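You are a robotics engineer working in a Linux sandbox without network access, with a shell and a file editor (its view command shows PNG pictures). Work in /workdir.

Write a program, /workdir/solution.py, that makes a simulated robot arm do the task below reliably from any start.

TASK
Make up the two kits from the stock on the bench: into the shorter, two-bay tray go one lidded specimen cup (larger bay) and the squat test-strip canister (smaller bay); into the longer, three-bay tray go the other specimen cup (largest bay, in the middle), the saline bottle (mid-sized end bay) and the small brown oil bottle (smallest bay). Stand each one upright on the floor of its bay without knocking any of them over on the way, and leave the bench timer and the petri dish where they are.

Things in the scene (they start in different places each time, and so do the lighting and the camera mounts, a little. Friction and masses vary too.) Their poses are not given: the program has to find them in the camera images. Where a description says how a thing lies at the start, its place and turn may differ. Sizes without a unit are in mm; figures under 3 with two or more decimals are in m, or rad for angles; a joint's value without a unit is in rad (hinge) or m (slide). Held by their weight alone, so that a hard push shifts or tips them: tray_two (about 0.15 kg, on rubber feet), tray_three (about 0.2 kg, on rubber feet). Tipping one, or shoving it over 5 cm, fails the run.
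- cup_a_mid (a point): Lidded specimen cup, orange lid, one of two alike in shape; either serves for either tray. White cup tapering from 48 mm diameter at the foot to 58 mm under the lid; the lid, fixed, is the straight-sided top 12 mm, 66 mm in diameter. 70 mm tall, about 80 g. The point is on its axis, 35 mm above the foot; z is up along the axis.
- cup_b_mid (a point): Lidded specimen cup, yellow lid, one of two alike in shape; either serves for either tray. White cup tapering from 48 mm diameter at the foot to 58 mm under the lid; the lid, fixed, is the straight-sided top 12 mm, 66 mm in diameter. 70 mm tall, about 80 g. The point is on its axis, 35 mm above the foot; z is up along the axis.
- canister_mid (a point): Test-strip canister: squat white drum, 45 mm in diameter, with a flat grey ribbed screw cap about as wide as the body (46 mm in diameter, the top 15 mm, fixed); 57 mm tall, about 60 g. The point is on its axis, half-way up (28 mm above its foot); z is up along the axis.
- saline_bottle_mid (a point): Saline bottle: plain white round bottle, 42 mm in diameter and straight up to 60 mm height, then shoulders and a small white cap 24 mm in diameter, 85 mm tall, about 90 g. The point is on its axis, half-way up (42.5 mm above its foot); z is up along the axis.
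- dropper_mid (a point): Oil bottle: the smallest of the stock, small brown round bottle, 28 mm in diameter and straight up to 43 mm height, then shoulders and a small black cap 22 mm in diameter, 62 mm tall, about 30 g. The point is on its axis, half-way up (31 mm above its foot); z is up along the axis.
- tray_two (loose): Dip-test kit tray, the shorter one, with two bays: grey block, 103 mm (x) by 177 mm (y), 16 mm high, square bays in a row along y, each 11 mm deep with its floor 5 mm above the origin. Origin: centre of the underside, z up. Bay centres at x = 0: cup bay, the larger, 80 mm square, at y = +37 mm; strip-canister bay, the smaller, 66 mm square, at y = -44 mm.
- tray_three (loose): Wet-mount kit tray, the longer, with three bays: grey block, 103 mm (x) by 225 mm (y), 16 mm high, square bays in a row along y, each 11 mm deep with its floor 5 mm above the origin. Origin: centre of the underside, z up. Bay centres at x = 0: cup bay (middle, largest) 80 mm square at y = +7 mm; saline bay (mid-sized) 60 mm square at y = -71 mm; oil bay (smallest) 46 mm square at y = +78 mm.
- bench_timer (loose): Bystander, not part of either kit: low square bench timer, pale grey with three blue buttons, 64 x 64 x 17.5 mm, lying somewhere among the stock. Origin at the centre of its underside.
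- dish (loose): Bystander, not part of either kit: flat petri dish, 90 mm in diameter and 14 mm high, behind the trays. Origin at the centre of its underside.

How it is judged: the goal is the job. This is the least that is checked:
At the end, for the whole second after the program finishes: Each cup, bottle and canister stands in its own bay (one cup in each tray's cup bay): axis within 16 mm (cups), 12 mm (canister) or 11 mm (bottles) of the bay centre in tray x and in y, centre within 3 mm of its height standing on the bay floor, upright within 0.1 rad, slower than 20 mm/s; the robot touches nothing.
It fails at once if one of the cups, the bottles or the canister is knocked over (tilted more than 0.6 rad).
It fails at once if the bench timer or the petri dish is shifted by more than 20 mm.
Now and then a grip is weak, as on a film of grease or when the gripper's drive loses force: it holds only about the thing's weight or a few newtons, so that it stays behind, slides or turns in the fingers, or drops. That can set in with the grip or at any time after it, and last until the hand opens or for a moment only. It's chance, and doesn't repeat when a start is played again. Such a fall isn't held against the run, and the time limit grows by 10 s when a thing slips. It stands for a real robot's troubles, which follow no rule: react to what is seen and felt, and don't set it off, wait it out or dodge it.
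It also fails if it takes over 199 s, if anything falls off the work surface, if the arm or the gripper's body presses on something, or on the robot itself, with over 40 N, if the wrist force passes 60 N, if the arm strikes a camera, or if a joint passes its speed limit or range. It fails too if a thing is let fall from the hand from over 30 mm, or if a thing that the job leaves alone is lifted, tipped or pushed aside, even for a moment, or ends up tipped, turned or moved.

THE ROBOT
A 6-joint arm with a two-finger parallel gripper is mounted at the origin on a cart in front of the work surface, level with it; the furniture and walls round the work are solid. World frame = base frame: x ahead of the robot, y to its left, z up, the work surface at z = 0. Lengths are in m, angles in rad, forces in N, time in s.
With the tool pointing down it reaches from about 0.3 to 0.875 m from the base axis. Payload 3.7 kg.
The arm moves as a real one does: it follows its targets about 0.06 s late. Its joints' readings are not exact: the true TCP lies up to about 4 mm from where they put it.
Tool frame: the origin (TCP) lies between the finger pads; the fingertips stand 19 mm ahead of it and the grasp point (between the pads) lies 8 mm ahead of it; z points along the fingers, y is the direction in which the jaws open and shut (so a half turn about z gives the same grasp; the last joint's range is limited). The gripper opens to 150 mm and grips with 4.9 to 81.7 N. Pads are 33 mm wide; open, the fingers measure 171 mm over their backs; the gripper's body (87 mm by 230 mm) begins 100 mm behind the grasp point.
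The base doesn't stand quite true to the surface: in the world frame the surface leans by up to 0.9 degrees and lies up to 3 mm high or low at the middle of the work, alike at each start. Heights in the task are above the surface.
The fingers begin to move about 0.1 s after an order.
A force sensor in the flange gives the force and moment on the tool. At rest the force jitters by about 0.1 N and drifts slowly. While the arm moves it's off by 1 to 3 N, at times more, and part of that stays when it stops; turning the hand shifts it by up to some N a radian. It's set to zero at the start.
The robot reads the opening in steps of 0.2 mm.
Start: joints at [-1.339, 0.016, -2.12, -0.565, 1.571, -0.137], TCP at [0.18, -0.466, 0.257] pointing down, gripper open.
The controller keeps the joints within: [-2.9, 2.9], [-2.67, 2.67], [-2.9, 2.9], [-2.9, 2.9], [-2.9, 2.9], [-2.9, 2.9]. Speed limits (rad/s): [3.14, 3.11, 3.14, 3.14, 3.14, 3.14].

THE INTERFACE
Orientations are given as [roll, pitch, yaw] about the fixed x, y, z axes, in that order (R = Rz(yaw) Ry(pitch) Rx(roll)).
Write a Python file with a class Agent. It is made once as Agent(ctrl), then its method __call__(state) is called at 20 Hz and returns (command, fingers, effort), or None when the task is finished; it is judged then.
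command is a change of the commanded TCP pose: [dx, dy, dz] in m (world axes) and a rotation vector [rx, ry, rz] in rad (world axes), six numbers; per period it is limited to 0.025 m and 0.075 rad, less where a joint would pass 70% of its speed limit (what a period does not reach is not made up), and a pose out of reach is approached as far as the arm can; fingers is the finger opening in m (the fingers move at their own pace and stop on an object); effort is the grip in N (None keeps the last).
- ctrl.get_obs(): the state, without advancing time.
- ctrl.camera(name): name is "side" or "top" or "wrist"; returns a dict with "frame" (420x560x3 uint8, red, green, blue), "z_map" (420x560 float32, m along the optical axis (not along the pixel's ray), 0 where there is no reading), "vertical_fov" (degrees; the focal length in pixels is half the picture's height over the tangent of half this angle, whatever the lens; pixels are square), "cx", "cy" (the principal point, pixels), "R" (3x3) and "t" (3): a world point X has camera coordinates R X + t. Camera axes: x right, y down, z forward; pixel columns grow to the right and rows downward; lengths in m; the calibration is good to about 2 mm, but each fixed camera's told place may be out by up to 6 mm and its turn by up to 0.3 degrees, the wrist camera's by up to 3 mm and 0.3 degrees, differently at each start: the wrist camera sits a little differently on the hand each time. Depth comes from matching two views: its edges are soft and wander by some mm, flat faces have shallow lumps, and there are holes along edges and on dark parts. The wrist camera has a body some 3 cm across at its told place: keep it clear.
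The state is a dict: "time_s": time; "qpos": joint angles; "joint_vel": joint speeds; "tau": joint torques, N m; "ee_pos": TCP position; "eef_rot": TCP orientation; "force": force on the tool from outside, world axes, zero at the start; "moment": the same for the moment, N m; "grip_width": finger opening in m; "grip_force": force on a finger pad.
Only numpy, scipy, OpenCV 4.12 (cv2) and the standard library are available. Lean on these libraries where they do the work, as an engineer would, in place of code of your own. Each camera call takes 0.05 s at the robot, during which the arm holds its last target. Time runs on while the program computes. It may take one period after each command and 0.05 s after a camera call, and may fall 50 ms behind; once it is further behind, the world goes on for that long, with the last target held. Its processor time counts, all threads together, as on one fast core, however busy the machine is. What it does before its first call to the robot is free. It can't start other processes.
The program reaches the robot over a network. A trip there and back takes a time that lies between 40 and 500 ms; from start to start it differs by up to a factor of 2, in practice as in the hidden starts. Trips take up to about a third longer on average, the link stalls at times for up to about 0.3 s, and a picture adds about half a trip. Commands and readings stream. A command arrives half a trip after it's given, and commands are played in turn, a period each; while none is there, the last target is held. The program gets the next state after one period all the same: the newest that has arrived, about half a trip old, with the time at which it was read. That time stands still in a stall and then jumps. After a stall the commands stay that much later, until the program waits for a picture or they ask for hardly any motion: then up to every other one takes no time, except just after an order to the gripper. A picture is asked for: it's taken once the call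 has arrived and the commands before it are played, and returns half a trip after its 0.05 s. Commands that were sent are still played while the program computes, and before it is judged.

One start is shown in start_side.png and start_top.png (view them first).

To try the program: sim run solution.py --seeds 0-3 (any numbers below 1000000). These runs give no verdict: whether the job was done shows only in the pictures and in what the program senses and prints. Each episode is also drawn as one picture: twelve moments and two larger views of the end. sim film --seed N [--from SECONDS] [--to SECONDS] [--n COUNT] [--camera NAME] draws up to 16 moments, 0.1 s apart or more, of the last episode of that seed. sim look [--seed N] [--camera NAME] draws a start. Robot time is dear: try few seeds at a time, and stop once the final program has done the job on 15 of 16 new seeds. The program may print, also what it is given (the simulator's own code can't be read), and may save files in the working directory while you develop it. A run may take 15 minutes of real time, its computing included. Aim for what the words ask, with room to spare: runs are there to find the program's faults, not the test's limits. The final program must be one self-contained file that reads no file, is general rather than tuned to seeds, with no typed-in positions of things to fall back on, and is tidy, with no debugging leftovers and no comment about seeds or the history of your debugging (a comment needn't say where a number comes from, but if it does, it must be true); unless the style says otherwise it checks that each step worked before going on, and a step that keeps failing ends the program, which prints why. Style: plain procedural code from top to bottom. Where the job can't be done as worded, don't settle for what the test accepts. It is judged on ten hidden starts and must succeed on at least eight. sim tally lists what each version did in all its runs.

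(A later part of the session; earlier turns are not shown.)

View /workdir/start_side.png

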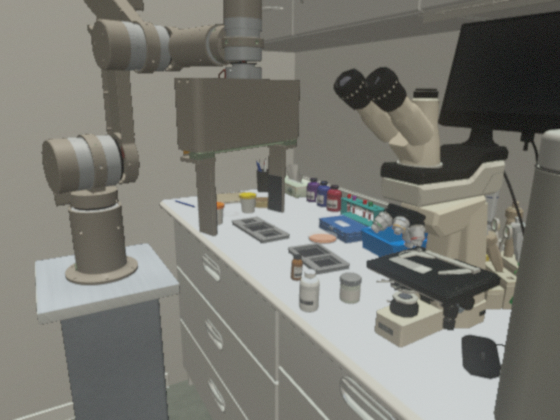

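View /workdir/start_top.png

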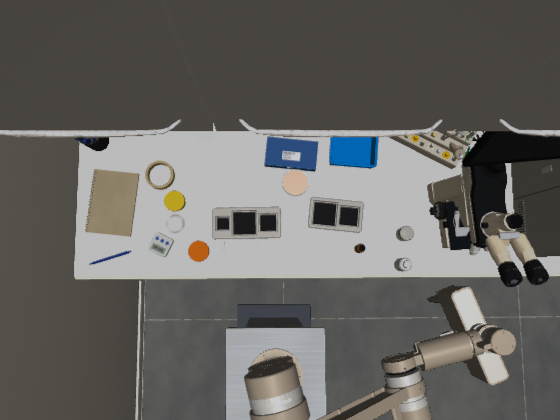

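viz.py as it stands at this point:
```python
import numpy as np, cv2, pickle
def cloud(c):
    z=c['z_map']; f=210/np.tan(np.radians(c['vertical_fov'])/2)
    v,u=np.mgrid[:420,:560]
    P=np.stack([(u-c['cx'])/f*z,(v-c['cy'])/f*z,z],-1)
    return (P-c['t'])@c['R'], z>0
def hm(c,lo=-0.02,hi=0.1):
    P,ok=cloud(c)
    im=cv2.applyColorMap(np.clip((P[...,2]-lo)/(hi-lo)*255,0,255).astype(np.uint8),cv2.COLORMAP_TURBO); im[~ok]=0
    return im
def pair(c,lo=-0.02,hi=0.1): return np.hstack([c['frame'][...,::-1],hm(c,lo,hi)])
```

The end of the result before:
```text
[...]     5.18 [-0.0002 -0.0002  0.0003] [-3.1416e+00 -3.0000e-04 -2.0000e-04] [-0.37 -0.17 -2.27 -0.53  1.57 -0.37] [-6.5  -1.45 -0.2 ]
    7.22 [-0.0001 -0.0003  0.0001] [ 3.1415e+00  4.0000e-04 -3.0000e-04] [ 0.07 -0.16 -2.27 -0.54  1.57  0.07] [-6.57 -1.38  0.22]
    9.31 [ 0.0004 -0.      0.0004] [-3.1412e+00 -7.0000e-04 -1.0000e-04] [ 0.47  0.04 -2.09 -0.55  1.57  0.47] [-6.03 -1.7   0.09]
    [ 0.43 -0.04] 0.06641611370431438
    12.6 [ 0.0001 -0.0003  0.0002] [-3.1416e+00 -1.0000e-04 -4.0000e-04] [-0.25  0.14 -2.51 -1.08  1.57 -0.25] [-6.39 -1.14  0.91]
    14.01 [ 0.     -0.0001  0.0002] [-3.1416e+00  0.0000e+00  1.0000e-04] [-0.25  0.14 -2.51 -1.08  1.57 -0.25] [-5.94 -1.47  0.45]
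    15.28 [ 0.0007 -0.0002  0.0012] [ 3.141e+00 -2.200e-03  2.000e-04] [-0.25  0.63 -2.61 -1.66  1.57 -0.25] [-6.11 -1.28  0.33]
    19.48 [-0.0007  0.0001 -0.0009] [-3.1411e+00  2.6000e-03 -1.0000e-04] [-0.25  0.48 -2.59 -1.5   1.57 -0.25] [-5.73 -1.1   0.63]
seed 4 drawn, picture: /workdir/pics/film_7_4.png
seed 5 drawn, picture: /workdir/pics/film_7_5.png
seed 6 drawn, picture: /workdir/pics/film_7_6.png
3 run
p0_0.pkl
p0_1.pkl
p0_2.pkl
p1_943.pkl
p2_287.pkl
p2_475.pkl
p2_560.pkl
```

```bash
cd /workdir; cat > m3.py <<'E'
from viz import *
import glob
from scipy.spatial.transform import Rotation as Rot
from scipy.optimize import least_squares
def plane(P):
    k=abs(P[:,2])<0.02
    for t in(.01,.005,.003,.002):
        A=np.c_[P[:,:2],np.ones(len(P))]; p=np.linalg.lstsq(A[k],P[k,2],rcond=None)[0]; r=P[:,2]-A@p; k=abs(r)<t
    return p
def calib(c):
    P,ok=cloud(c);R=Rot.from_euler('xyz',c['st']['eef_rot']).as_matrix();Q=(P[ok]-c['st']['ee_pos'])@R
    out=[]
    for s in(1,-1):
        q=Q[(abs(s*Q[:,1]-.076)<.008)&(abs(Q[:,0])<.011)&(Q[:,2]>-.07)&(Q[:,2]<.005)]
        f=lambda p:s*q[:,1]-(p[0]+p[1]/(1+np.exp((q[:,2]-p[2])/.0007))+p[3]*(q[:,2]+.04))
        r=least_squares(f,[.075,.0025,-.047,0],loss='soft_l1',f_scale=.0004,x_scale=[.001,.001,.001,.01]).x
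        fr=Q[(abs(s*Q[:,1]-r[0]-.006)<.003)&(Q[:,2]>-.06)&(Q[:,2]<0)&(Q[:,0]>.008)&(Q[:,0]<.025)]
        out.append(np.r_[r,np.median(fr[:,0])])
    b=Q[(Q[:,2]<-.12)&(abs(Q[:,1])<.03)]
    return (np.array(out)*1000).round(1).tolist(),round(np.median(b[:,0])*1000,1)
S=[]
for fn in sorted(glob.glob('d/p2_*')):
    pics,log=pickle.load(open(fn,'rb')); S+=[l[0] for l in log]
    for c in pics[1:4]+pics[-1:]: print(calib(c))
    c=pics[-1];P,ok=cloud(c);p=plane(P[ok]); 
    L=[l for l in log if l[0]['ee_pos'][2]<0.03 ]
    xy=L[-1][0]['ee_pos'][:2]; zt=p@[*xy,1]; print(fn,'table',zt,xy)
    for c in pics[2:6]: P,ok=cloud(c);print('  survey',round(plane(P[ok])@[*xy,1]-zt,4),end='')
    print()
    print(' '.join('%.1f/%.1f:%.1f'%((l[1][2]-zt)*1000,(l[0]['ee_pos'][2]-zt)*1000,l[0]['force'][2]) for l in L[10::2]))
for fn in sorted(glob.glob('d/p0_*')):
    d=pickle.load(open(fn,'rb'));c=d['wrist'];c['st']=d['st'];print(calib(c))
S+=[l[0] for l in pickle.load(open('d/p1_943.pkl','rb'))[1]]
q=np.array([s['qpos'] for s in S]);p=np.array([s['ee_pos'] for s in S]);r=np.sqrt(p[:,0]**2+p[:,1]**2-.068**2)
a=q[:,1];b=q[:,1]-q[:,2]
A=np.c_[np.sin(a),np.cos(a),np.sin(b),np.cos(b),np.ones(len(a))]
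cr=np.linalg.lstsq(A,r,rcond=None)[0];cz=np.linalg.lstsq(A,p[:,2],rcond=None)[0];print(cr,cz,abs(A@cr-r).max())
for R in(.32,.34,.36,.4,.7):
  for z in(.064,.135):
    f=lambda x:np.array([cr,cz])@[np.sin(x[0]),np.cos(x[0]),np.sin(x[0]-x[1]),np.cos(x[0]-x[1]),1]-[np.sqrt(R*R-.068**2),z]
    print(R,z,least_squares(f,[.3,-2.4]).x.round(2))
E
python3 m3.py
```

```text
([[75.1, 2.6, -47.5, -0.1, 16.9], [75.2, 2.3, -47.9, 0.1, 16.7]], np.float64(27.3))
([[75.1, 2.7, -47.4, -0.1, 17.0], [75.2, 2.5, -47.8, 0.6, 16.7]], np.float64(27.4))
([[75.2, 2.5, -47.4, -3.8, 16.9], [75.3, 2.3, -47.9, -0.9, 16.5]], np.float64(27.3))
([[75.2, 2.5, -47.4, 0.5, 17.0], [75.2, 2.3, -47.7, -1.0, 16.6]], np.float64(27.3))
d/p2_287.pkl table 0.0008874142141199915 [ 0.42726141 -0.03941344]
  survey 0.0006  survey 0.0001  survey -0.0006  survey -0.0015
24.8/27.3:0.5 24.4/26.2:0.5 24.0/25.5:0.1 23.6/25.1:0.4 23.2/24.7:0.2 22.8/24.2:0.5 22.4/23.8:0.4 22.0/23.5:0.6 21.6/23.2:0.8 21.2/22.6:0.4 20.8/22.3:0.3 20.4/21.9:0.5 20.0/21.6:0.5 19.6/21.1:0.4 19.2/20.8:0.5 18.8/20.8:0.5 18.4/19.9:0.4 18.0/19.9:0.7 17.6/19.6:0.2 17.2/19.2:0.1 16.8/18.7:0.1 16.4/18.3:0.5 16.0/17.9:3.2 16.0/17.8:12.4 16.0/17.8:17.2 16.0/17.8:28.7 16.0/17.7:35.7 16.0/17.7:35.5 21.4/17.8:35.4 34.0/17.7:35.3 47.9/17.7:35.3 57.6/18.3:-0.2 59.1/27.0:-1.8
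([[74.9, 2.9, -44.7, 6.3, 18.8], [75.3, 2.5, -44.1, 3.1, 19.4]], np.float64(29.5))
([[75.0, 2.7, -44.2, 1.7, 18.9], [75.4, 2.3, -44.3, -4.6, 19.5]], np.float64(29.5))
([[74.9, 2.7, -44.7, 3.9, 18.8], [75.4, 2.5, -44.2, 3.0, 19.4]], np.float64(29.4))
([[75.0, 2.6, -44.3, 0.4, 18.7], [75.3, 2.5, -43.8, 0.7, 19.4]], np.float64(29.5))
d/p2_475.pkl table -0.0032842835636436355 [0.52763294 0.02007252]
  survey -0.0  survey -0.0  survey -0.0003  survey -0.0008
29.5/31.8:0.0 29.1/31.7:0.3 28.7/31.8:-0.2 28.3/31.3:0.1 27.9/30.9:0.0 27.5/29.3:-0.2 27.1/28.8:-0.3 26.7/28.5:0.0 26.3/27.9:-0.2 25.9/27.5:0.3 25.5/27.2:0.3 25.1/26.7:0.2 24.7/26.3:0.5 24.3/25.8:0.4 23.9/25.5:0.4 23.5/25.0:0.4 23.1/24.7:0.3 22.7/24.3:0.2 22.3/23.8:0.4 21.9/23.5:0.9 21.5/23.1:0.7 21.1/22.6:1.3 20.7/22.2:0.7 20.3/21.8:0.6 20.1/21.4:3.8 20.1/21.4:10.8 20.1/21.3:18.6 20.1/21.3:23.2 20.1/21.3:22.3 21.5/21.3:22.0 31.3/21.3:22.0 45.3/21.3:21.2 57.8/21.8:-0.7 63.3/32.3:-0.6
([[74.6, 2.3, -42.7, -4.8, 17.8], [76.1, 2.8, -43.0, 11.2, 17.3]], np.float64(28.1))
([[74.5, 2.3, -42.7, -4.6, 17.8], [76.3, 2.6, -42.7, 1.5, 17.4]], np.float64(28.2))
([[74.5, 2.3, -42.9, -1.0, 17.9], [76.2, 2.6, -43.2, 4.4, 17.4]], np.float64(28.1))
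([[74.5, 2.4, -43.0, -2.8, 17.8], [76.2, 2.6, -43.1, 3.2, 17.4]], np.float64(28.1))
d/p2_560.pkl table -0.004917742619108328 [4.07876608e-01 1.28079573e-04]
  survey -0.0001  survey -0.0003  survey -0.0008  survey -0.0016
30.9/33.6:-0.2 30.5/33.6:-0.2 30.1/33.6:0.1 29.7/32.6:0.4 29.3/31.6:-0.1 28.9/30.8:0.1 28.5/30.2:0.2 28.1/29.9:-0.2 27.7/29.5:0.0 27.3/29.0:0.6 26.9/28.5:0.2 26.5/28.1:0.5 26.1/27.7:0.4 25.7/27.5:0.4 25.3/26.9:0.7 24.9/26.6:0.7 24.5/26.2:0.5 24.1/25.8:0.5 23.7/25.3:0.7 23.3/25.0:0.6 22.9/24.5:0.5 22.5/24.1:0.6 22.1/23.7:0.4 21.7/23.4:0.6 21.5/23.1:5.8 21.5/23.0:14.7 21.5/23.0:20.4 21.5/23.0:28.9 21.5/22.9:28.1 23.0/23.0:28.0 32.8/23.0:28.2 46.8/23.0:28.1 59.4/23.0:24.2 64.9/24.7:-1.2 64.9/32.9:-0.2
([[74.7, 2.7, -45.1, 5.5, 14.8], [75.7, 2.4, -45.1, 0.5, 15.0]], np.float64(25.2))
([[72.4, 2.5, -45.6, -5.6, 15.7], [78.1, 2.5, -45.9, 4.6, 15.7]], np.float64(26.3))
([[75.3, 2.4, -45.9, -6.3, 15.6], [75.2, 2.5, -46.5, 7.2, 15.1]], np.float64(25.8))
[ 4.15199850e-01  1.13832690e-03  3.26215257e-01 -1.38656985e-04
  2.11953038e-01] [-3.19327640e-04  4.16541227e-01 -4.87686102e-04  3.26707550e-01
  1.63114770e-02] 0.004387501593146048
0.32 0.064 [ 0.58 -2.96]
0.32 0.135 [-0.09 -2.8 ]
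0.34 0.064 [ 0.51 -2.89]
0.34 0.135 [-0.04 -2.75]
0.36 0.064 [ 0.47 -2.82]
0.36 0.135 [ 0.01 -2.7 ]
0.4 0.064 [ 0.45 -2.69]
0.4 0.135 [ 0.1 -2.6]
0.7 0.064 [ 0.75 -1.73]
0.7 0.135 [ 0.62 -1.68]
```

```bash
cd /workdir; cat > solution.py <<'E'
"""Make up two kits: stand five round things in their bays in two trays.

The wrist camera is calibrated on the finger pads and then surveys the bench. Each thing is taken
by its lid or cap and carried low, round the other things, so that if it slips it falls clear of
the fingers and only a short way. Every grip, carry and set-down is checked, and redone if need be.

The procedures are generators that yield one command per control period. Lengths are in m.
"""
from types import SimpleNamespace as Record

import cv2
import numpy as np
from scipy import ndimage, sparse
from scipy.optimize import least_squares
from scipy.sparse.csgraph import dijkstra
from scipy.spatial.transform import Rotation

# The stock: height, greatest radius, and diameter of the lid or cap.
KINDS = {
    "cup": Record(height=0.070, radius=0.033, cap=0.066),
    "canister": Record(height=0.057, radius=0.023, cap=0.046),
    "saline": Record(height=0.085, radius=0.021, cap=0.024),
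    "oil": Record(height=0.062, radius=0.014, cap=0.022),
}
# The trays: length, and for each bay its kind, place along the tray and side.
TRAYS = {
    "short tray": Record(length=0.177, bays=[("cup", 0.037, 0.080), ("canister", -0.044, 0.066)]),
    "long tray": Record(length=0.225, bays=[("cup", 0.007, 0.080), ("saline", -0.071, 0.060),
                                            ("oil", 0.078, 0.046)]),
}
TRAY_WIDTH, TRAY_HEIGHT, BAY_FLOOR = 0.103, 0.016, 0.005

# The hand, in the tool frame.
FINGERTIP = 0.019
PAD_HALF_WIDTH = 0.0165
PAD_UPPER_END = -0.0468
FINGER_THICKNESS = 0.013
BODY_HALF_SIZE = np.array([0.044, 0.115])
CAMERA_AHEAD, CAMERA_RADIUS = 0.070, 0.022
FULL_OPENING = 0.150
MAX_YAW = 1.7               # keeps the last joint in range all over the bench
MIN_REACH = 0.385           # keeps the elbow in range with the hand low

PERIOD = 0.05
TRAVEL_SPEED, CARRY_SPEED, VERTICAL_SPEED, TOUCH_SPEED = 0.30, 0.14, 0.09, 0.005
TURN_SPEED = 1.1
GRIP_FORCE = 15.0
TOUCH_FORCE, CRASH_FORCE = 2.5, 30.0
GRIP_DEPTH = 0.012          # fingertips below the top of the thing
FINGER_GAP = 0.012          # between each open finger and the lid
CARRY_CLEARANCE = 0.012     # between a carried thing's foot and what it passes over
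HOVER_HEIGHT = 0.135        # of the TCP; the fingertips clear all the stock
SEATED_OFFSET, SEATED_HEIGHT = 0.007, 0.003
MAX_TRIES = 5
SURVEY_POINTS = [(0.42, y, 0.27) for y in np.linspace(-0.32, 0.32, 5)]

# The grid on which the bench is mapped.
CELL = 0.004
GRID_ORIGIN = np.array([0.28, -0.52])
GRID_SHAPE = (100, 260)
GRID = GRID_ORIGIN + CELL * np.moveaxis(np.indices(GRID_SHAPE), 0, -1)


class Failure(Exception):
    """The job cannot go on."""


# ---------------------------------------------------------------- geometry

def distance(a, b):
    return np.linalg.norm(np.subtract(a, b), axis=-1)


def turn(xy, angle):
    c, s = np.cos(angle), np.sin(angle)
    return np.asarray(xy) @ np.array([[c, s], [-s, c]])


def box_distance(xy, half_size):
    """Signed distance from a rectangle centred on the origin."""
    d = np.abs(xy) - half_size
    return np.linalg.norm(np.maximum(d, 0), axis=-1) + np.minimum(d.max(axis=-1), 0)


def plane_z(plane, xy):
    return np.asarray(xy) @ plane[:2] + plane[2]


def fit_plane(points, plane, bands):
    """Refit z = ax + by + c to the points within each band in turn. Returns it and its points."""
    for band in bands:
        near = points[np.abs(points[:, 2] - plane_z(plane, points[:, :2])) < band]
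        plane = np.linalg.lstsq(np.c_[near[:, :2], np.ones(len(near))], near[:, 2], rcond=None)[0]
    return plane, near


def cell_of(xy):
    cell = np.rint((np.asarray(xy) - GRID_ORIGIN) / CELL).astype(int)
    return tuple(np.clip(cell, 0, np.array(GRID_SHAPE) - 1).T)


def disc(radius):
    return cv2.getStructuringElement(cv2.MORPH_ELLIPSE, (2 * round(radius / CELL) + 1,) * 2)


def tool_axes(state):
    return Rotation.from_euler("xyz", state["eef_rot"]).as_matrix()


# ---------------------------------------------------------------- seeing

def unproject(shot):
    """World points of a picture, and the masks of those with a reading and those off depth edges."""
    depth = cv2.medianBlur(shot["z_map"], 3)
    rows, cols = np.indices(depth.shape, dtype=np.float32)
    focal = depth.shape[0] / 2 / np.tan(np.radians(shot["vertical_fov"]) / 2)
    seen = np.dstack([(cols - shot["cx"]) * depth / focal, (rows - shot["cy"]) * depth / focal, depth])
    step = cv2.morphologyEx(depth, cv2.MORPH_GRADIENT, np.ones((3, 3), np.uint8))
    return (seen - shot["t"]) @ shot["R"], depth > 0, step < 0.03 * depth


def calibrate_wrist_camera(robot):
    """Find the shift, in the tool frame, that puts the open fingers where they are known to be."""
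    points, valid, _ = unproject(robot.ctrl.camera("wrist"))
    state = robot.ctrl.get_obs()
    x, y, z = ((points[valid] - state["ee_pos"]) @ tool_axes(state)).T
    half = state["grip_width"] / 2
    shifts = []
    for side in (1, -1):
        along = (z > -0.07) & (z < 0)
        face = along & (np.abs(side * y - half) < 0.008) & (np.abs(x) < 0.011)
        if face.sum() < 200:
            raise Failure("the wrist camera does not show the finger pads")
        # The pad stands proud of the finger, so the inner face has a step where the pad ends.
        pad, _, end = least_squares(
            lambda p: p[0] + p[1] / (1 + np.exp((z[face] - p[2]) / 0.0007)) - side * y[face],
            [half, 0.0025, PAD_UPPER_END], loss="soft_l1", f_scale=0.0004, x_scale=0.001).x
        front = along & (np.abs(side * y - pad - 0.006) < 0.003) & (np.abs(x - PAD_HALF_WIDTH) < 0.008)
        shifts.append([PAD_HALF_WIDTH - np.median(x[front]), side * (half - pad), PAD_UPPER_END - end])
    robot.camera_shift = np.mean(shifts, axis=0)
    if not np.all(np.abs(robot.camera_shift) < 0.008):
        raise Failure("the wrist camera's calibration is not credible")


def look(robot):
    """Take a wrist picture: points, their heights above the bench, and what the hand hides."""
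    shot = robot.ctrl.camera("wrist")
    state = robot.state = robot.ctrl.get_obs()
    axes = tool_axes(state)
    points, valid, sound = unproject(shot)
    points += axes @ robot.camera_shift
    in_tool = (points - state["ee_pos"]) @ axes
    hand = (valid & (in_tool[..., 2] < FINGERTIP + 0.003)).astype(np.uint8)
    hand = cv2.dilate(hand, np.ones((11, 11), np.uint8)) > 0
    plane, _ = fit_plane(points[sound & ~hand][::13], np.zeros(3), (0.015, 0.006, 0.003, 0.002))
    edge = cv2.dilate(hand.astype(np.uint8), np.ones((5, 5), np.uint8), borderValue=1,
                      borderType=cv2.BORDER_CONSTANT) > 0
    keep = valid & ~hand
    points = points[keep]
    return Record(points=points, height=points[:, 2] - plane_z(plane, points[:, :2]), plane=plane,
                  sound=sound[keep], edge=edge[keep], brightness=shot["frame"][keep].max(axis=1),
                  in_tool=in_tool[valid], eye=(-shot["t"] @ shot["R"])[:2])


def find_tall_things(robot):
    """Places of whatever on the bench is tall enough to meet the gripper's body."""
    points, _, sound = unproject(robot.ctrl.camera("top"))
    points = points[sound]
    tall = (points[:, 2] > 0.12) & (points[:, 2] < 0.48) & (points[:, 0] > 0.33)
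    cells, counts = np.unique(np.rint(points[tall, :2] / 0.01), axis=0, return_counts=True)
    return np.vstack([cells[counts >= 3] * 0.01, [[9.0, 9.0]]])


def find_stock(view):
    """Tell the standing things by the size, height and shade of their round tops."""
    white = np.median(view.brightness[np.abs(view.height) < 0.003])
    index = np.flatnonzero((view.height > 0.044) & (view.height < 0.115))
    if len(index) == 0:
        return []
    cells = np.rint(view.points[index, :2] / 0.002).astype(int)
    cells = tuple((cells - cells.min(axis=0)).T)
    counts = np.zeros((cells[0].max() + 1, cells[1].max() + 1), int)
    np.add.at(counts, cells, 1)
    labels = ndimage.label(counts >= 2, np.ones((3, 3)))[0][cells]
    found = []
    for label in np.flatnonzero(np.bincount(labels) > 80):
        blob = index[labels == label]
        if label == 0:
            continue
        points = view.points[blob]
        level = np.array([0, 0, np.sort(points[:, 2])[-30]])
        plane, face = fit_plane(points, level, (0.004, 0.002, 0.002, 0.002, 0.002))
        if len(face) < 40:
            continue
        hull = cv2.convexHull(face[:, :2].astype(np.float32) * 1000)
        centre, radius = cv2.minEnclosingCircle(hull)
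        xy, radius = np.array(centre) / 1000, radius / 1000
        roundness = cv2.contourArea(hull) / 1e6 / (np.pi * radius ** 2)
        top = plane_z(plane, xy)
        on_top = blob[np.abs(points[:, 2] - top) < 0.004]
        if roundness < 0.55 or len(on_top) == 0:
            continue
        dark = np.median(view.brightness[on_top]) < 0.4 * white
        name = "cup" if radius > 0.028 else "canister" if radius > 0.018 else "oil" if dark else "saline"
        foot = top - plane_z(view.plane, xy) - KINDS[name].height
        if abs(2 * radius - KINDS[name].cap) < 0.009 and -0.009 < foot < TRAY_HEIGHT + 0.006:
            found.append(Record(kind=name, xy=xy, top=top, foot=foot, lean=plane[:2] - view.plane[:2],
                                doubt=distance(xy, view.eye) + view.edge[on_top].any()))
    return found


def find_held(view, kind):
    """How deep the thing sits in the fingers and how far ahead of the TCP; None if it is gone."""
    x, y, z = view.in_tool.T
    radius = KINDS[kind].cap / 2
    between = (np.abs(y) < radius - 0.003) & (np.abs(x) < radius + 0.012) & (z > -0.02) & (z < FINGERTIP)
    middle = between & (np.hypot(x, y) < 0.7 * radius)
    if middle.sum() < 20:
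        return None
    top = np.median(z[middle])
    face = between & (np.abs(z - top) < 0.002)
    return Record(depth=FINGERTIP - top, ahead=np.percentile(x[face], [1, 99]).mean())


def tray_relief(name, xy, softness=0.001):
    """Height of a tray at places given in its own frame, with softened edges."""
    def inside(centre, width, length):
        return 0.5 - 0.5 * np.tanh(box_distance(xy - [0, centre], [width / 2, length / 2]) / (2 * softness))
    bays = sum(inside(centre, side, side) for _, centre, side in TRAYS[name].bays)
    return TRAY_HEIGHT * inside(0, TRAY_WIDTH, TRAYS[name].length) - (TRAY_HEIGHT - BAY_FLOOR) * bays


def match_tray(name, ground):
    """Rough pose (x, y, yaw) of a tray: the best match of its relief with the height map."""
    reach = round(0.13 / CELL)
    patch = CELL * (np.moveaxis(np.indices((2 * reach + 1,) * 2), 0, -1) - reach)
    relief = cv2.copyMakeBorder(np.clip(ground, 0, TRAY_HEIGHT), *[reach] * 4, cv2.BORDER_CONSTANT)
    best = (np.inf, None)
    for yaw in np.radians(np.arange(-180, 180, 4)):
        local = turn(patch, -yaw)
        mask = (box_distance(local, [TRAY_WIDTH / 2, TRAYS[name].length / 2]) < 0.012).astype(np.float32)
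        error = cv2.matchTemplate(relief, tray_relief(name, local).astype(np.float32), cv2.TM_SQDIFF, mask=mask)
        if error.min() / mask.sum() < best[0]:
            best = (error.min() / mask.sum(), np.r_[GRID.reshape(-1, 2)[error.argmin()], yaw])
    return best[1]


def fit_tray(name, pose, views, stock):
    """Refine a tray's pose on the views' points; None if they do not show the tray there."""
    xy = np.vstack([view.points[::3, :2] for view in views])
    height = np.concatenate([view.height[::3] for view in views])
    outside = box_distance(turn(xy - pose[:2], -pose[2]), [TRAY_WIDTH / 2, TRAYS[name].length / 2])
    use = (outside < 0.015) & (height < TRAY_HEIGHT + 0.005)
    xy, height = xy[use], height[use]
    for thing in stock:
        use = distance(xy, thing.xy) > KINDS[thing.kind].radius + 0.005
        xy, height = xy[use], height[use]
    if len(xy) < 600:
        return None
    stride = 1 + len(xy) // 5000
    xy, height = xy[::stride], height[::stride]
    fit = least_squares(lambda p: tray_relief(name, turn(xy - p[:2], -p[2])) - height, pose,
                        loss="soft_l1", f_scale=0.002, x_scale=[0.001, 0.001, 0.01], ftol=1e-4)
    return fit.x if np.mean(np.abs(fit.fun) < 0.004) > 0.8 else None


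def map_bench(bench, views):
    """Work out the bench's plane, its stock, its height map and the trays from the survey views."""
    points = np.vstack([view.points[view.sound][::2] for view in views])
    height = np.concatenate([view.height[view.sound][::2] for view in views])
    bench.plane, _ = fit_plane(points[::10], views[0].plane, (0.01, 0.004, 0.002))

    bench.stock = []
    for thing in sorted((t for view in views for t in find_stock(view)), key=lambda t: t.doubt):
        in_reach = np.all((thing.xy > GRID[0, 0]) & (thing.xy < GRID[-1, -1]))
        if in_reach and all(distance(thing.xy, other.xy) > 0.03 for other in bench.stock):
            bench.stock.append(thing)

    use = (height > -0.01) & np.all((points[:, :2] > GRID[0, 0]) & (points[:, :2] < GRID[-1, -1]), axis=1)
    cells = np.ravel_multi_index(cell_of(points[use, :2]), GRID_SHAPE)
    count = np.bincount(cells, minlength=np.prod(GRID_SHAPE)).reshape(GRID_SHAPE)
    total = np.bincount(cells, height[use], minlength=count.size).reshape(GRID_SHAPE)
    nearest_seen = ndimage.distance_transform_edt(count == 0, return_distances=False, return_indices=True)
    ground = (total / np.maximum(count, 1))[tuple(nearest_seen)].astype(np.float32)
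    for thing in bench.stock:
        ground[distance(GRID, thing.xy) < KINDS[thing.kind].radius + 0.008] = BAY_FLOOR * (thing.foot > 0.003)
    bench.surface = np.maximum.accumulate(cv2.medianBlur((count > 0).astype(np.uint8), 3), axis=0)

    for name in TRAYS:
        pose = fit_tray(name, match_tray(name, ground), views, bench.stock)
        if pose is None:
            raise Failure(f"the {name} was not found")
        bench.trays[name] = pose
    ground[tray_cells(bench, 0.006)] = 0
    bench.clutter = cv2.medianBlur(ground, 3)


def tray_cells(bench, margin):
    return np.any([box_distance(turn(GRID - pose[:2], -pose[2]), [TRAY_WIDTH / 2, TRAYS[name].length / 2]) < margin
                   for name, pose in bench.trays.items()], axis=0)


def update_thing(thing, view, within):
    """Take over the view's nearest sighting of the thing. Returns whether there is one."""
    seen = [t for t in find_stock(view) if t.kind == thing.kind and distance(t.xy, thing.xy) < within]
    if seen:
        vars(thing).update(vars(min(seen, key=lambda t: distance(t.xy, thing.xy))))
    return bool(seen)


# ---------------------------------------------------------------- planning

def bay_centre(bench, bay):
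    pose = bench.trays[bay.tray]
    return pose[:2] + turn([0, bay.offset], pose[2])


def is_seated(bench, thing, bay):
    offset = turn(thing.xy - bay_centre(bench, bay), -bench.trays[bay.tray][2])
    return (thing.kind == bay.kind and np.abs(offset).max() < SEATED_OFFSET
            and abs(thing.foot - BAY_FLOOR) < SEATED_HEIGHT)


def empty_bays(bench):
    return [bay for bay in bench.bays if not any(is_seated(bench, thing, bay) for thing in bench.stock)]


def others(bench, thing):
    return [other for other in bench.stock if other is not thing]


def plan_carry(bench, thing, goal):
    """The safest way to carry the thing: its path, the height for its foot, and the cost."""
    kind = KINDS[thing.kind]
    reach = np.hypot(kind.cap / 2 + FINGER_THICKNESS, PAD_HALF_WIDTH)
    clutter = cv2.dilate(bench.clutter, disc(kind.radius + 0.004))
    below = np.maximum(clutter, TRAY_HEIGHT)
    cost = 1 + 2.0 * tray_cells(bench, kind.radius + 0.012)
    cost += 6 * (cv2.dilate(bench.clutter, disc(kind.radius + 0.02)) > 0.006) + 10 * (clutter > 0.006)
    cost += 10 * (cv2.erode(bench.surface, disc(kind.radius + 0.025)) == 0)
    cost += 50 * (distance(GRID, 0) < MIN_REACH)
    for other in others(bench, thing):
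        gap = distance(GRID, other.xy) - KINDS[other.kind].radius - reach
        cost += 15 * np.clip(1 - gap / 0.03, 0, 1) ** 2
        below[gap < 0.002] = np.maximum(below[gap < 0.002], other.foot + KINDS[other.kind].height)
    cost += 300 * (below > 0.025)

    nodes = np.arange(cost.size).reshape(GRID_SHAPE)
    inner = nodes[2:-2, 2:-2].ravel()
    hops = [(0, 1), (1, 0), (1, 1), (1, -1), (1, 2), (1, -2), (2, 1), (2, -1)]
    starts = np.tile(inner, len(hops))
    ends = np.concatenate([inner + i * GRID_SHAPE[1] + j for i, j in hops])
    lengths = np.repeat(CELL * distance(hops, 0), len(inner))
    weights = lengths * (cost.ravel()[starts] + cost.ravel()[ends]) / 2
    graph = sparse.csr_matrix((weights, (starts, ends)), shape=(cost.size,) * 2)
    total, previous = dijkstra(graph, directed=False, indices=nodes[cell_of(goal)], return_predecessors=True)
    route = [nodes[cell_of(thing.xy)]]
    while previous[route[-1]] >= 0:
        route.append(previous[route[-1]])
    path = np.vstack([thing.xy, GRID.reshape(-1, 2)[route[1:-1]], goal])
    return Record(path=path, foot=below.ravel()[route].max() + CARRY_CLEARANCE, cost=total[route[0]])


def choose_job(robot, bench):
    """The cheapest pair of an empty bay and a thing for it."""
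    loose = [t for t in bench.stock if not any(is_seated(bench, t, bay) for bay in bench.bays)]
    jobs = []
    for bay in empty_bays(bench):
        fitting = [thing for thing in loose if thing.kind == bay.kind]
        if not fitting:
            raise Failure(f"no {bay.kind} is seen standing on the bench for the {bay.tray}")
        for thing in fitting:
            cost = plan_carry(bench, thing, bay_centre(bench, bay)).cost
            jobs.append((cost + 0.3 * distance(robot.target[:2], thing.xy), thing, bay))
    return min(jobs, key=lambda job: job[0])[1:]


def choose_yaw(bench, thing, xy, yaw_now, lean=(0, 0)):
    """The hand's turn at xy that leaves the most room round the fingers, body and camera."""
    finger = np.array([0, KINDS[thing.kind].cap / 2 + FINGER_GAP + FINGER_THICKNESS / 2])
    best = (-np.inf, None)
    for yaw in np.r_[yaw_now, np.linspace(-MAX_YAW, MAX_YAW, 35)]:
        tall = turn(bench.tall - xy, -yaw)
        body_room = min(box_distance(tall, BODY_HALF_SIZE).min(),
                        distance(tall, [CAMERA_AHEAD, 0]).min() - CAMERA_RADIUS)
        finger_room = min([box_distance(np.abs(turn(other.xy - xy, -yaw)) - finger,
                                        [PAD_HALF_WIDTH, FINGER_THICKNESS / 2]) - KINDS[other.kind].radius
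                           for other in others(bench, thing)] + [0.02])
        score = min(body_room, 0.045) + finger_room - 0.003 * abs(yaw - yaw_now)
        if np.hypot(*lean) > 0.15:      # closing the jaws along its lean sets a thing straight
            score -= 0.02 * abs(turn(lean, -yaw)[0]) / np.hypot(*lean)
        if body_room > 0.008 and finger_room > 0.002 and score > best[0]:
            best = (score, yaw)
    if best[1] is None:
        raise Failure(f"there is no room for the hand round the {thing.kind}")
    return best[1]


def room_to_turn(bench, xy):
    return distance(bench.tall, xy).min() > np.hypot(*BODY_HALF_SIZE) + 0.03


# ---------------------------------------------------------------- moving

def step(robot, change=(0, 0, 0, 0)):
    """One period: change the commanded x, y, z and yaw."""
    robot.target = robot.target + change
    yield np.r_[change[:3], 0, 0, change[3]], robot.opening, GRIP_FORCE
    if np.linalg.norm(robot.state["force"]) > CRASH_FORCE + 20:
        raise Failure("the hand has run into something")


def has_dropped(robot):
    return robot.held_width is not None and robot.state["grip_width"] < robot.held_width - 0.004


def settle(robot, tolerance):
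    """Wait for the arm to reach its target and come to rest."""
    for waited in range(60):
        error = distance(robot.state["ee_pos"], robot.target[:3])
        if waited >= 2 and np.abs(robot.state["joint_vel"]).max() < 0.03 and error < tolerance:
            return
        if waited >= 25 and error < 0.003:
            return
        yield from step(robot)
    raise Failure(f"the arm stays {error * 1000:.0f} mm from its target")


def follow(robot, poses, speed, tolerance=0.002):
    """Move smoothly through poses (x, y, z, yaw); stop early if the load is dropped."""
    poses = np.vstack([robot.target, poses])
    legs = np.diff(poses, axis=0)
    times = np.r_[0, np.cumsum(np.maximum(distance(legs[:, :3], 0) / speed, np.abs(legs[:, 3]) / TURN_SPEED))]
    ticks = np.linspace(0, times[-1], int(times[-1] / PERIOD) + 2)
    ramp = np.hanning(12)[1:-1]
    changes = np.column_stack([np.convolve(np.diff(np.interp(ticks, times, axis)), ramp / ramp.sum())
                               for axis in poses.T])
    for change in changes:
        if has_dropped(robot):
            for share in (0.7, 0.4, 0.15):
                yield from step(robot, share * change)
            break
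        yield from step(robot, change)
    yield from settle(robot, tolerance)


def move_to(robot, xy, z, speed, tolerance=0.002):
    yield from follow(robot, [[*xy, z, robot.target[3]]], speed, tolerance)


def travel(robot, bench, path, heights, yaw, speed):
    """Follow a path in the plane, turning the hand to yaw on the stretches that have room for it."""
    path = np.vstack([robot.target[:2], path])
    roomy = np.array([room_to_turn(bench, xy) for xy in path])
    share = np.cumsum(distance(path[1:], path[:-1]) * roomy[1:] * roomy[:-1] + 1e-9)
    yaws = robot.target[3] + (yaw - robot.target[3]) * share / share[-1]
    yield from follow(robot, np.c_[path[1:], heights, yaws], speed)


def fly_to(robot, bench, xy, z, yaw):
    """Take the empty hand to a place, by way of open space if it needs that to turn."""
    corners = [robot.target[:2], xy]
    if abs(yaw - robot.target[3]) > 0.05 and not all(room_to_turn(bench, p) for p in corners):
        open_space = min((p[:2] for p in SURVEY_POINTS if room_to_turn(bench, p[:2])),
                         key=lambda p: distance(p, corners[0]) + distance(p, xy))
        if not any(room_to_turn(bench, p) for p in np.linspace(*corners, 4)[1:3]):
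            corners.insert(1, open_space)
    path = np.vstack([np.linspace(a, b, 21)[1:] for a, b in zip(corners, corners[1:])])
    yield from travel(robot, bench, path, np.linspace(robot.target[2], z, len(path)), yaw, TRAVEL_SPEED)


def rise(robot, bench):
    xy = robot.target[:2]
    z = max(robot.target[2], plane_z(bench.plane, xy) + HOVER_HEIGHT)
    yield from move_to(robot, xy, z, VERTICAL_SPEED, 0.004)


def open_fingers(robot, opening):
    robot.opening, robot.held_width = opening, None
    for _ in range(60):
        if abs(robot.state["grip_width"] - opening) < 0.002:
            return
        yield from step(robot)
    raise Failure("the fingers do not open")


def close_fingers(robot):
    """Close until the fingers have stood still for a moment. Returns their opening."""
    start, robot.opening = robot.opening, 0.0
    width, since = start, robot.state["time_s"]
    for _ in range(60):
        yield from step(robot)
        if abs(robot.state["grip_width"] - width) > 0.0005:
            width, since = robot.state["grip_width"], robot.state["time_s"]
        elif width < start - 0.003 and robot.state["time_s"] - since > 0.2:
            break
    return robot.state["grip_width"]


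def lower_to_touch(robot, expected_z):
    """Creep down until the load is felt to stand, or is lost, or is just past where it should stand."""
    readings = []
    for _ in range(4):
        readings.append(robot.state["force"][2])
        yield from step(robot)
    while robot.target[2] > expected_z - 0.002 and not has_dropped(robot):
        if robot.state["force"][2] - np.median(readings) > TOUCH_FORCE:
            break
        readings.append(robot.state["force"][2])
        yield from step(robot, np.array([0, 0, -TOUCH_SPEED * PERIOD, 0]))
    for _ in range(16):
        if has_dropped(robot) or robot.state["force"][2] - np.median(readings) > TOUCH_FORCE:
            yield from step(robot, np.array([0, 0, max(robot.state["ee_pos"][2] - robot.target[2] - 0.0005, 0), 0]))
            return
        yield from step(robot)


# ---------------------------------------------------------------- the job

def survey(robot, bench):
    """Look along the whole bench, starting from the nearer end, and map it."""
    robot.opening = FULL_OPENING
    views = []
    for x, y, z in SURVEY_POINTS[::1 if robot.target[1] < 0 else -1]:
        yield from fly_to(robot, bench, (x, y), z, 0.0)
        views.append(look(robot))
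    map_bench(bench, views)


def tcp_z(surface_z, kind, depth):
    """Height of the TCP when a thing held at this depth has its foot at surface_z."""
    return surface_z + KINDS[kind].height - depth + FINGERTIP


def let_go(robot, bench, thing):
    yield from open_fingers(robot, KINDS[thing.kind].cap + 2 * FINGER_GAP)
    yield from rise(robot, bench)


def pick(robot, bench, thing, bay):
    """Grip the thing and lift it. Returns the planned carry, and what went wrong if anything did."""
    kind = KINDS[thing.kind]
    robot.opening = kind.cap + 2 * FINGER_GAP
    for _ in range(3):
        yaw = choose_yaw(bench, thing, thing.xy, robot.target[3], thing.lean)
        yield from fly_to(robot, bench, thing.xy, plane_z(bench.plane, thing.xy) + HOVER_HEIGHT, yaw)
        yield from open_fingers(robot, robot.opening)
        if not update_thing(thing, look(robot), 0.04):
            return None, "it is not where it was last seen"
        if distance(thing.xy, robot.target[:2]) < 0.008:
            break
    else:
        return None, "its place keeps changing"
    carry = plan_carry(bench, thing, bay_centre(bench, bay))

    grip_z = thing.top - GRIP_DEPTH + FINGERTIP
    poses = [[*thing.xy, z, yaw] for z in (grip_z + 0.025, grip_z)]
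    yield from follow(robot, poses, VERTICAL_SPEED, 0.001)
    width = yield from close_fingers(robot)
    if abs(width - kind.cap) > 0.005:
        return None, f"the fingers closed to {width * 1000:.0f} mm"
    robot.held_width = width

    lift_z = tcp_z(plane_z(bench.plane, thing.xy) + max(carry.foot, thing.foot + 0.005), thing.kind, GRIP_DEPTH)
    yield from move_to(robot, thing.xy, lift_z, VERTICAL_SPEED)
    held = find_held(look(robot), thing.kind)
    if has_dropped(robot):
        return None, "it stayed behind"
    if held is None or held.depth < GRIP_DEPTH - 0.005:
        yield from lower_to_touch(robot, grip_z + GRIP_DEPTH - (held.depth if held else 0))
        return None, "it slid in the fingers"
    return carry, None


def place(robot, bench, thing, bay, carry):
    """Carry the held thing to its bay and stand it there. Returns what went wrong, if anything."""
    goal = bay_centre(bench, bay)
    yaw = choose_yaw(bench, thing, goal, robot.target[3])
    heights = tcp_z(plane_z(bench.plane, carry.path) + carry.foot, thing.kind, GRIP_DEPTH)
    yield from travel(robot, bench, carry.path, heights, yaw, CARRY_SPEED)
    # From here, fingers that snap shut on losing the thing would still be above its top.
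    ready_z = tcp_z(plane_z(bench.plane, goal) + BAY_FLOOR, thing.kind, 0) + 0.004
    if not has_dropped(robot):
        yield from move_to(robot, goal, ready_z, VERTICAL_SPEED)
    thing.xy = robot.target[:2]
    if has_dropped(robot):
        return "it dropped on the way"

    view = look(robot)
    held = find_held(view, thing.kind)
    if held is None:
        return "it is no longer in the fingers"
    pose = fit_tray(bay.tray, bench.trays[bay.tray], [view], bench.stock)
    if pose is not None:
        bench.trays[bay.tray] = pose
    goal = bay_centre(bench, bay)
    yield from move_to(robot, goal - turn([held.ahead, 0], yaw), ready_z, VERTICAL_SPEED)
    yield from lower_to_touch(robot, tcp_z(plane_z(view.plane, goal) + BAY_FLOOR, thing.kind, held.depth))
    thing.xy = goal
    return "it dropped over the bay" if has_dropped(robot) else None


def fill_bay(robot, bench, thing, bay):
    """One try at standing the thing in the bay, ending with a look at where it really is."""
    carry, trouble = yield from pick(robot, bench, thing, bay)
    if not trouble:
        trouble = yield from place(robot, bench, thing, bay, carry)
    yield from let_go(robot, bench, thing)
    view = look(robot)
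    if not update_thing(thing, view, 0.04):
        yield from survey(robot, bench)
        return trouble or "it was not seen after the release"
    if is_seated(bench, thing, bay):
        return None
    return trouble or "it does not stand in the middle of the bay's floor"


def make_kits(robot):
    bays = [Record(tray=name, kind=kind, offset=offset, tries=0)
            for name, tray in TRAYS.items() for kind, offset, _ in tray.bays]
    bench = Record(bays=bays, trays={}, tall=find_tall_things(robot))
    calibrate_wrist_camera(robot)
    # Swing in towards the base's side of the bench before going over it.
    yield from move_to(robot, (0.30, SURVEY_POINTS[0][1]), SURVEY_POINTS[0][2], TRAVEL_SPEED, 0.01)
    yield from survey(robot, bench)

    while empty_bays(bench):
        thing, bay = choose_job(robot, bench)
        trouble = yield from fill_bay(robot, bench, thing, bay)
        print(f"{robot.state['time_s']:5.1f} s  {bay.kind} into the {bay.tray}: {trouble or 'done'}")
        bay.tries += 1
        if trouble and bay.tries >= MAX_TRIES:
            raise Failure(f"{MAX_TRIES} tries at the {bay.kind} failed, the last because {trouble}")
    print("Both kits are made up.")


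class Agent:
    def __init__(self, ctrl):
        self.robot = Record(ctrl=ctrl, state=None, target=None, opening=FULL_OPENING, held_width=None)
        self.job = make_kits(self.robot)

    def __call__(self, state):
        self.robot.state = state
        if self.robot.target is None:
            self.robot.target = np.r_[state["ee_pos"], state["eef_rot"][2]]
        try:
            return next(self.job, None)
        except Failure as failure:
            print(f"Stopped: {failure}.")
            return None
E
cat > off.py <<'E'
import pickle,glob,time,numpy as np,cv2
from solution import *
class Fake:
    def camera(s,n): return s.c
    def get_obs(s): return s.c['st']
np.set_printoptions(precision=4,suppress=True,linewidth=170)
ims=[]
for fn in sorted(glob.glob('d/p[12]_*')):
    pics,log=pickle.load(open(fn,'rb')); f=Fake(); r=Record(ctrl=f,target=np.array([.4,0,.2,0]))
    f.c=pics[0]; tall=find_tall_things(r); t=tall[(tall[:,0]<.7)&(tall[:,1]<0)]
    print(fn,[(x,t[abs(t[:,0]-x)<.021,1].max().round(2)) for x in np.arange(.34,.7,.04).round(2) if (abs(t[:,0]-x)<.021).any()])
    w=[p for p in pics if p['name']=='wrist']
    f.c=w[0]; calibrate_wrist_camera(r); print(r.camera_shift)
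    V=[]
    for c in w[1 if 'p2' in fn else 0:]:
        f.c=c; t0=time.process_time(); v=look(r); t1=time.process_time(); S=find_stock(v); V.append(v)
        print(' view %.2f %.2f'%(t1-t0,time.process_time()-t1))
        for s in S: print('   ',s.kind,s.xy,'foot %.4f'%s.foot,s.lean,round(s.doubt,2))
    b=Record(trays={},tall=tall,bays=[Record(tray=name, kind=kind, offset=offset, tries=0) for name, tray in TRAYS.items() for kind, offset, _ in tray.bays])
    t0=time.process_time(); map_bench(b,V[:4]); print('map',time.process_time()-t0,b.trays,len(b.stock))
    for v in V:
        print([None if (p:=fit_tray(n,b.trays[n],[v],b.stock)) is None else (p-b.trays[n]) for n in TRAYS])
    im=cv2.applyColorMap(np.clip(b.clutter/0.05*255,0,255).astype(np.uint8),cv2.COLORMAP_TURBO); im[b.surface==0]=0; im[tray_cells(b,0)]=128
    im=cv2.resize(im,None,fx=3,fy=3,interpolation=0); px=lambda xy:((np.array(xy)-GRID_ORIGIN)/CELL*3+1)[...,::-1].astype(np.int32)
    t0=time.process_time()
    for s in b.stock:
        cv2.circle(im,px(s.xy),int(KINDS[s.kind].radius/CELL*3),(255,255,255),1)
        for bay in b.bays:
            if bay.kind==s.kind: c=plan_carry(b,s,bay_centre(b,bay)); cv2.polylines(im,[px(c.path)],False,(0,255,255)); print(s.kind,round(c.foot,3),round(c.cost,2),choose_yaw(b,s,s.xy,0))
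    print('plan',time.process_time()-t0)
    ims.append(im[::-1,::-1])
cv2.imwrite('a.png',np.vstack(ims))
E
python3 off.py
```

View /workdir/a.png

```text
d/p1_943.pkl [(np.float64(0.34), np.float64(-0.54)), (np.float64(0.38), np.float64(-0.53)), (np.float64(0.42), np.float64(-0.53)), (np.float64(0.46), np.float64(-0.53)), (np.float64(0.5), np.float64(-0.52)), (np.float64(0.54), np.float64(-0.52)), (np.float64(0.58), np.float64(-0.51)), (np.float64(0.62), np.float64(-0.48)), (np.float64(0.66), np.float64(-0.57))]
[-0.0007  0.0009  0.0003]
 view 0.21 0.03
    oil [ 0.3776 -0.3357] foot -0.0005 [ 0.035  -0.0018] 0.17
    cup [ 0.4095 -0.2662] foot 0.0000 [0.0072 0.0111] 0.11
    canister [ 0.4666 -0.333 ] foot -0.0008 [-0.0025 -0.0003] 0.1
 view 0.25 0.01
    cup [ 0.4086 -0.2621] foot 0.0002 [ 0.005  -0.0086] 1.29
 view 0.16 0.01
    cup [0.4746 0.3996] foot 0.0001 [-0.018   0.0191] 1.13
 view 0.12 0.01
    cup [0.4741 0.3993] foot 0.0001 [-0.0132  0.012 ] 0.03
 view 0.13 0.00
 view 0.12 0.00
 view 0.14 0.01
 view 0.13 0.02
    cup [ 0.4093 -0.2673] foot 0.0001 [0.0096 0.0109] 0.04
    canister [ 0.4663 -0.3335] foot -0.0008 [-0.0013 -0.0059] 0.09
 view 0.19 0.01
    cup [ 0.41   -0.2652] foot 0.0002 [0.0077 0.0018] 1.1
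map 3.7392313319999992 {'short tray': array([ 0.5034, -0.1212,  0.0176]), 'long tray': array([ 0.4436,  0.166 , -0.1066])} 4
[array([0.0003, 0.0002, 0.0006]), None]
[array([-0.0003,  0.    ,  0.0003]), array([ 0.0005,  0.0003, -0.0003])]
[None, array([-0.0004,  0.0004, -0.0011])]
[None, array([-0.0004, -0.002 , -0.001 ])]
[None, array([ 0.0003, -0.0006, -0.0017])]
[array([ 0.0003, -0.0016,  0.0008]), array([ 0.0012, -0.0002, -0.0005])]
[array([-0.0005, -0.0003,  0.0042]), array([-0.0013,  0.0015,  0.0159])]
[array([ 0.0004, -0.0008,  0.0043]), None]
[array([ 0.0009, -0.0006,  0.0012]), None]
cup 0.028 0.72 0.0
cup 0.028 0.53 0.0
canister 0.028 0.38 -0.20000000000000018
cup 0.028 0.52 -1.2
cup 0.028 0.84 -1.2
oil 0.028 1.61 0.7
plan 0.24839345400000035
d/p2_287.pkl [(np.float64(0.34), np.float64(-0.53)), (np.float64(0.38), np.float64(-0.53)), (np.float64(0.42), np.float64(-0.52)), (np.float64(0.46), np.float64(-0.53)), (np.float64(0.5), np.float64(-0.52)), (np.float64(0.54), np.float64(-0.52)), (np.float64(0.58), np.float64(-0.52)), (np.float64(0.62), np.float64(-0.47)), (np.float64(0.66), np.float64(-0.56))]
[-0.0003  0.      0.0009]
 view 0.14 0.02
    oil [ 0.3587 -0.389 ] foot -0.0004 [-0.0253  0.038 ] 0.18
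    saline [ 0.4003 -0.2349] foot -0.0008 [-0.0262  0.0122] 0.1
    cup [ 0.5375 -0.3443] foot 0.0001 [ 0.0015 -0.017 ] 0.09
 view 0.17 0.01
    oil [ 0.3582 -0.386 ] foot -0.0007 [-0.0098 -0.0647] 0.33
    cup [ 0.5369 -0.3442] foot 0.0001 [ 0.0042 -0.0153] 1.26
 view 0.05 0.01
    canister [0.4594 0.4008] foot -0.0009 [-0.0023  0.0172] 0.3
 view 0.05 0.00
    cup [0.374  0.2707] foot 0.0002 [-0.0227  0.0025] 0.12
    canister [0.4581 0.4013] foot -0.0007 [-0.0112  0.0138] 0.11
 view 0.05 0.00
    saline [ 0.3996 -0.2342] foot -0.0005 [-0.0322 -0.0078] 1.22
map 2.9734800000000003 {'short tray': array([ 0.4417,  0.1295, -0.0394]), 'long tray': array([ 0.5444, -0.0966, -0.0538])} 5
[array([0.0002, 0.001 , 0.0046]), array([ 0.0004,  0.0004, -0.0007])]
[array([ 0.0005,  0.0001, -0.0039]), array([ 0.0001, -0.0001, -0.003 ])]
[array([-0.0002, -0.0001, -0.0017]), array([-0.0002, -0.0001, -0.0002])]
[array([-0.0005, -0.0004, -0.0008]), array([-0.0008, -0.0005,  0.0006])]
[array([ 0.0004, -0.0005, -0.0035]), array([ 0.    , -0.0004, -0.0024])]
cup 0.028 1.01 -0.20000000000000018
cup 0.028 0.56 -0.20000000000000018
saline 0.028 0.34 0.0
canister 0.028 0.66 0.0
cup 0.028 0.34 0.0
cup 0.028 1.11 0.0
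oil 0.028 0.73 -0.9
plan 0.2411358030000006
d/p2_475.pkl [(np.float64(0.34), np.float64(-0.53)), (np.float64(0.38), np.float64(-0.53)), (np.float64(0.42), np.float64(-0.53)), (np.float64(0.46), np.float64(-0.53)), (np.float64(0.5), np.float64(-0.52)), (np.float64(0.54), np.float64(-0.52)), (np.float64(0.58), np.float64(-0.48)), (np.float64(0.62), np.float64(-0.48)), (np.float64(0.66), np.float64(-0.56))]
[-0.0027  0.0002 -0.0023]
 view 0.17 0.03
    oil [ 0.3646 -0.383 ] foot -0.0005 [-0.0326 -0.0648] 0.17
    cup [ 0.5023 -0.4287] foot 0.0002 [ 0.0189 -0.0099] 0.16
 view 0.15 0.00
    canister [0.3531 0.2411] foot -0.0009 [-0.0032  0.0357] 0.36
    oil [ 0.3623 -0.3827] foot -0.0005 [ 0.0212 -0.0556] 0.32
 view 0.04 0.01
    saline [0.372  0.3826] foot -0.0007 [-0.0505  0.0683] 0.3
    cup [0.4967 0.3517] foot 0.0002 [-0.013   0.0085] 0.25
 view 0.05 0.01
    canister [0.3511 0.2433] foot -0.0006 [-0.016  -0.0049] 0.15
    saline [0.3703 0.384 ] foot -0.0005 [-0.0406  0.0561] 0.15
    cup [0.4947 0.352 ] foot 0.0001 [-0.0151  0.0015] 0.06
 view 0.05 0.00
map 3.456758367000001 {'short tray': array([0.4645, 0.1658, 0.119 ]), 'long tray': array([ 0.4363, -0.0915,  0.1295])} 5
[None, array([ 0.0013,  0.0002, -0.0023])]
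[array([ 0.0013, -0.0001, -0.0006]), array([ 0.0004,  0.0001, -0.0037])]
[array([-0.,  0.,  0.]), array([-0.0011, -0.0001, -0.0027])]
[array([-0.0012, -0.0004, -0.0003]), array([-0.0018, -0.0007,  0.004 ])]
[array([-0.0005,  0.0007, -0.0001]), array([-0.0016, -0.    , -0.0038])]
cup 0.028 0.35 0.0
cup 0.028 0.85 0.0
canister 0.028 0.65 0.0
saline 0.028 1.11 0.0
cup 0.028 1.09 1.7
cup 0.028 0.72 1.7
oil 0.028 0.65 -0.9
plan 0.2980330890000005
d/p2_560.pkl [(np.float64(0.34), np.float64(-0.53)), (np.float64(0.38), np.float64(-0.53)), (np.float64(0.42), np.float64(-0.52)), (np.float64(0.46), np.float64(-0.52)), (np.float64(0.5), np.float64(-0.52)), (np.float64(0.54), np.float64(-0.52)), (np.float64(0.58), np.float64(-0.47)), (np.float64(0.62), np.float64(-0.47)), (np.float64(0.66), np.float64(-0.55))]
[-0.0011  0.0009 -0.0039]
 view 0.16 0.03
    cup [ 0.373 -0.191] foot 0.0004 [-0.009 -0.016] 0.14
    cup [ 0.3793 -0.3314] foot 0.0003 [0.0041 0.0087] 0.13
 view 0.12 0.01
    cup [ 0.374  -0.1909] foot 0.0004 [-0.0092 -0.0241] 1.15
    cup [ 0.3807 -0.3312] foot 0.0003 [0.0002 0.0094] 1.27
    saline [0.4264 0.221 ] foot -0.0003 [-0.0079  0.0347] 1.32
 view 0.05 0.01
    cup [ 0.3742 -0.1915] foot 0.0004 [-0.0058 -0.0255] 1.32
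    saline [0.4276 0.2219] foot -0.0001 [-0.018   0.0263] 0.14
    oil [0.4539 0.3776] foot -0.0004 [-0.0062  0.0722] 0.28
    canister [0.5477 0.3929] foot -0.0006 [0.004  0.0211] 0.3
 view 0.04 0.01
    saline [0.427  0.2221] foot -0.0003 [0.0163 0.0026] 0.09
    oil [0.4532 0.3773] foot -0.0003 [0.0591 0.0483] 0.09
    canister [0.547  0.3937] foot -0.0005 [0.0041 0.0035] 0.12
 view 0.05 0.01
map 3.582179013000001 {'short tray': array([ 0.534 ,  0.1778, -0.1248]), 'long tray': array([ 0.5324, -0.0962, -0.1008])} 5
[array([ 0.0021,  0.0042, -0.0042]), array([ 0.0001,  0.0005, -0.0009])]
[array([0.0002, 0.0004, 0.001 ]), array([0.    , 0.0002, 0.0001])]
[array([ 0.    , -0.    , -0.0012]), array([ 0.    , -0.0003, -0.002 ])]
[array([-0.0003, -0.0007, -0.0058]), array([ 0.0002, -0.0011,  0.0046])]
[array([ 0.0007,  0.0008, -0.0057]), array([ 0.0005, -0.0007, -0.0008])]
oil 0.028 0.71 0.0
saline 0.028 0.62 0.0
canister 0.028 0.59 0.0
cup 0.028 1.43 0.0
cup 0.028 0.95 0.0
cup 0.028 0.84 0.0
cup 0.028 0.46 0.0
plan 0.24615418000000133
```

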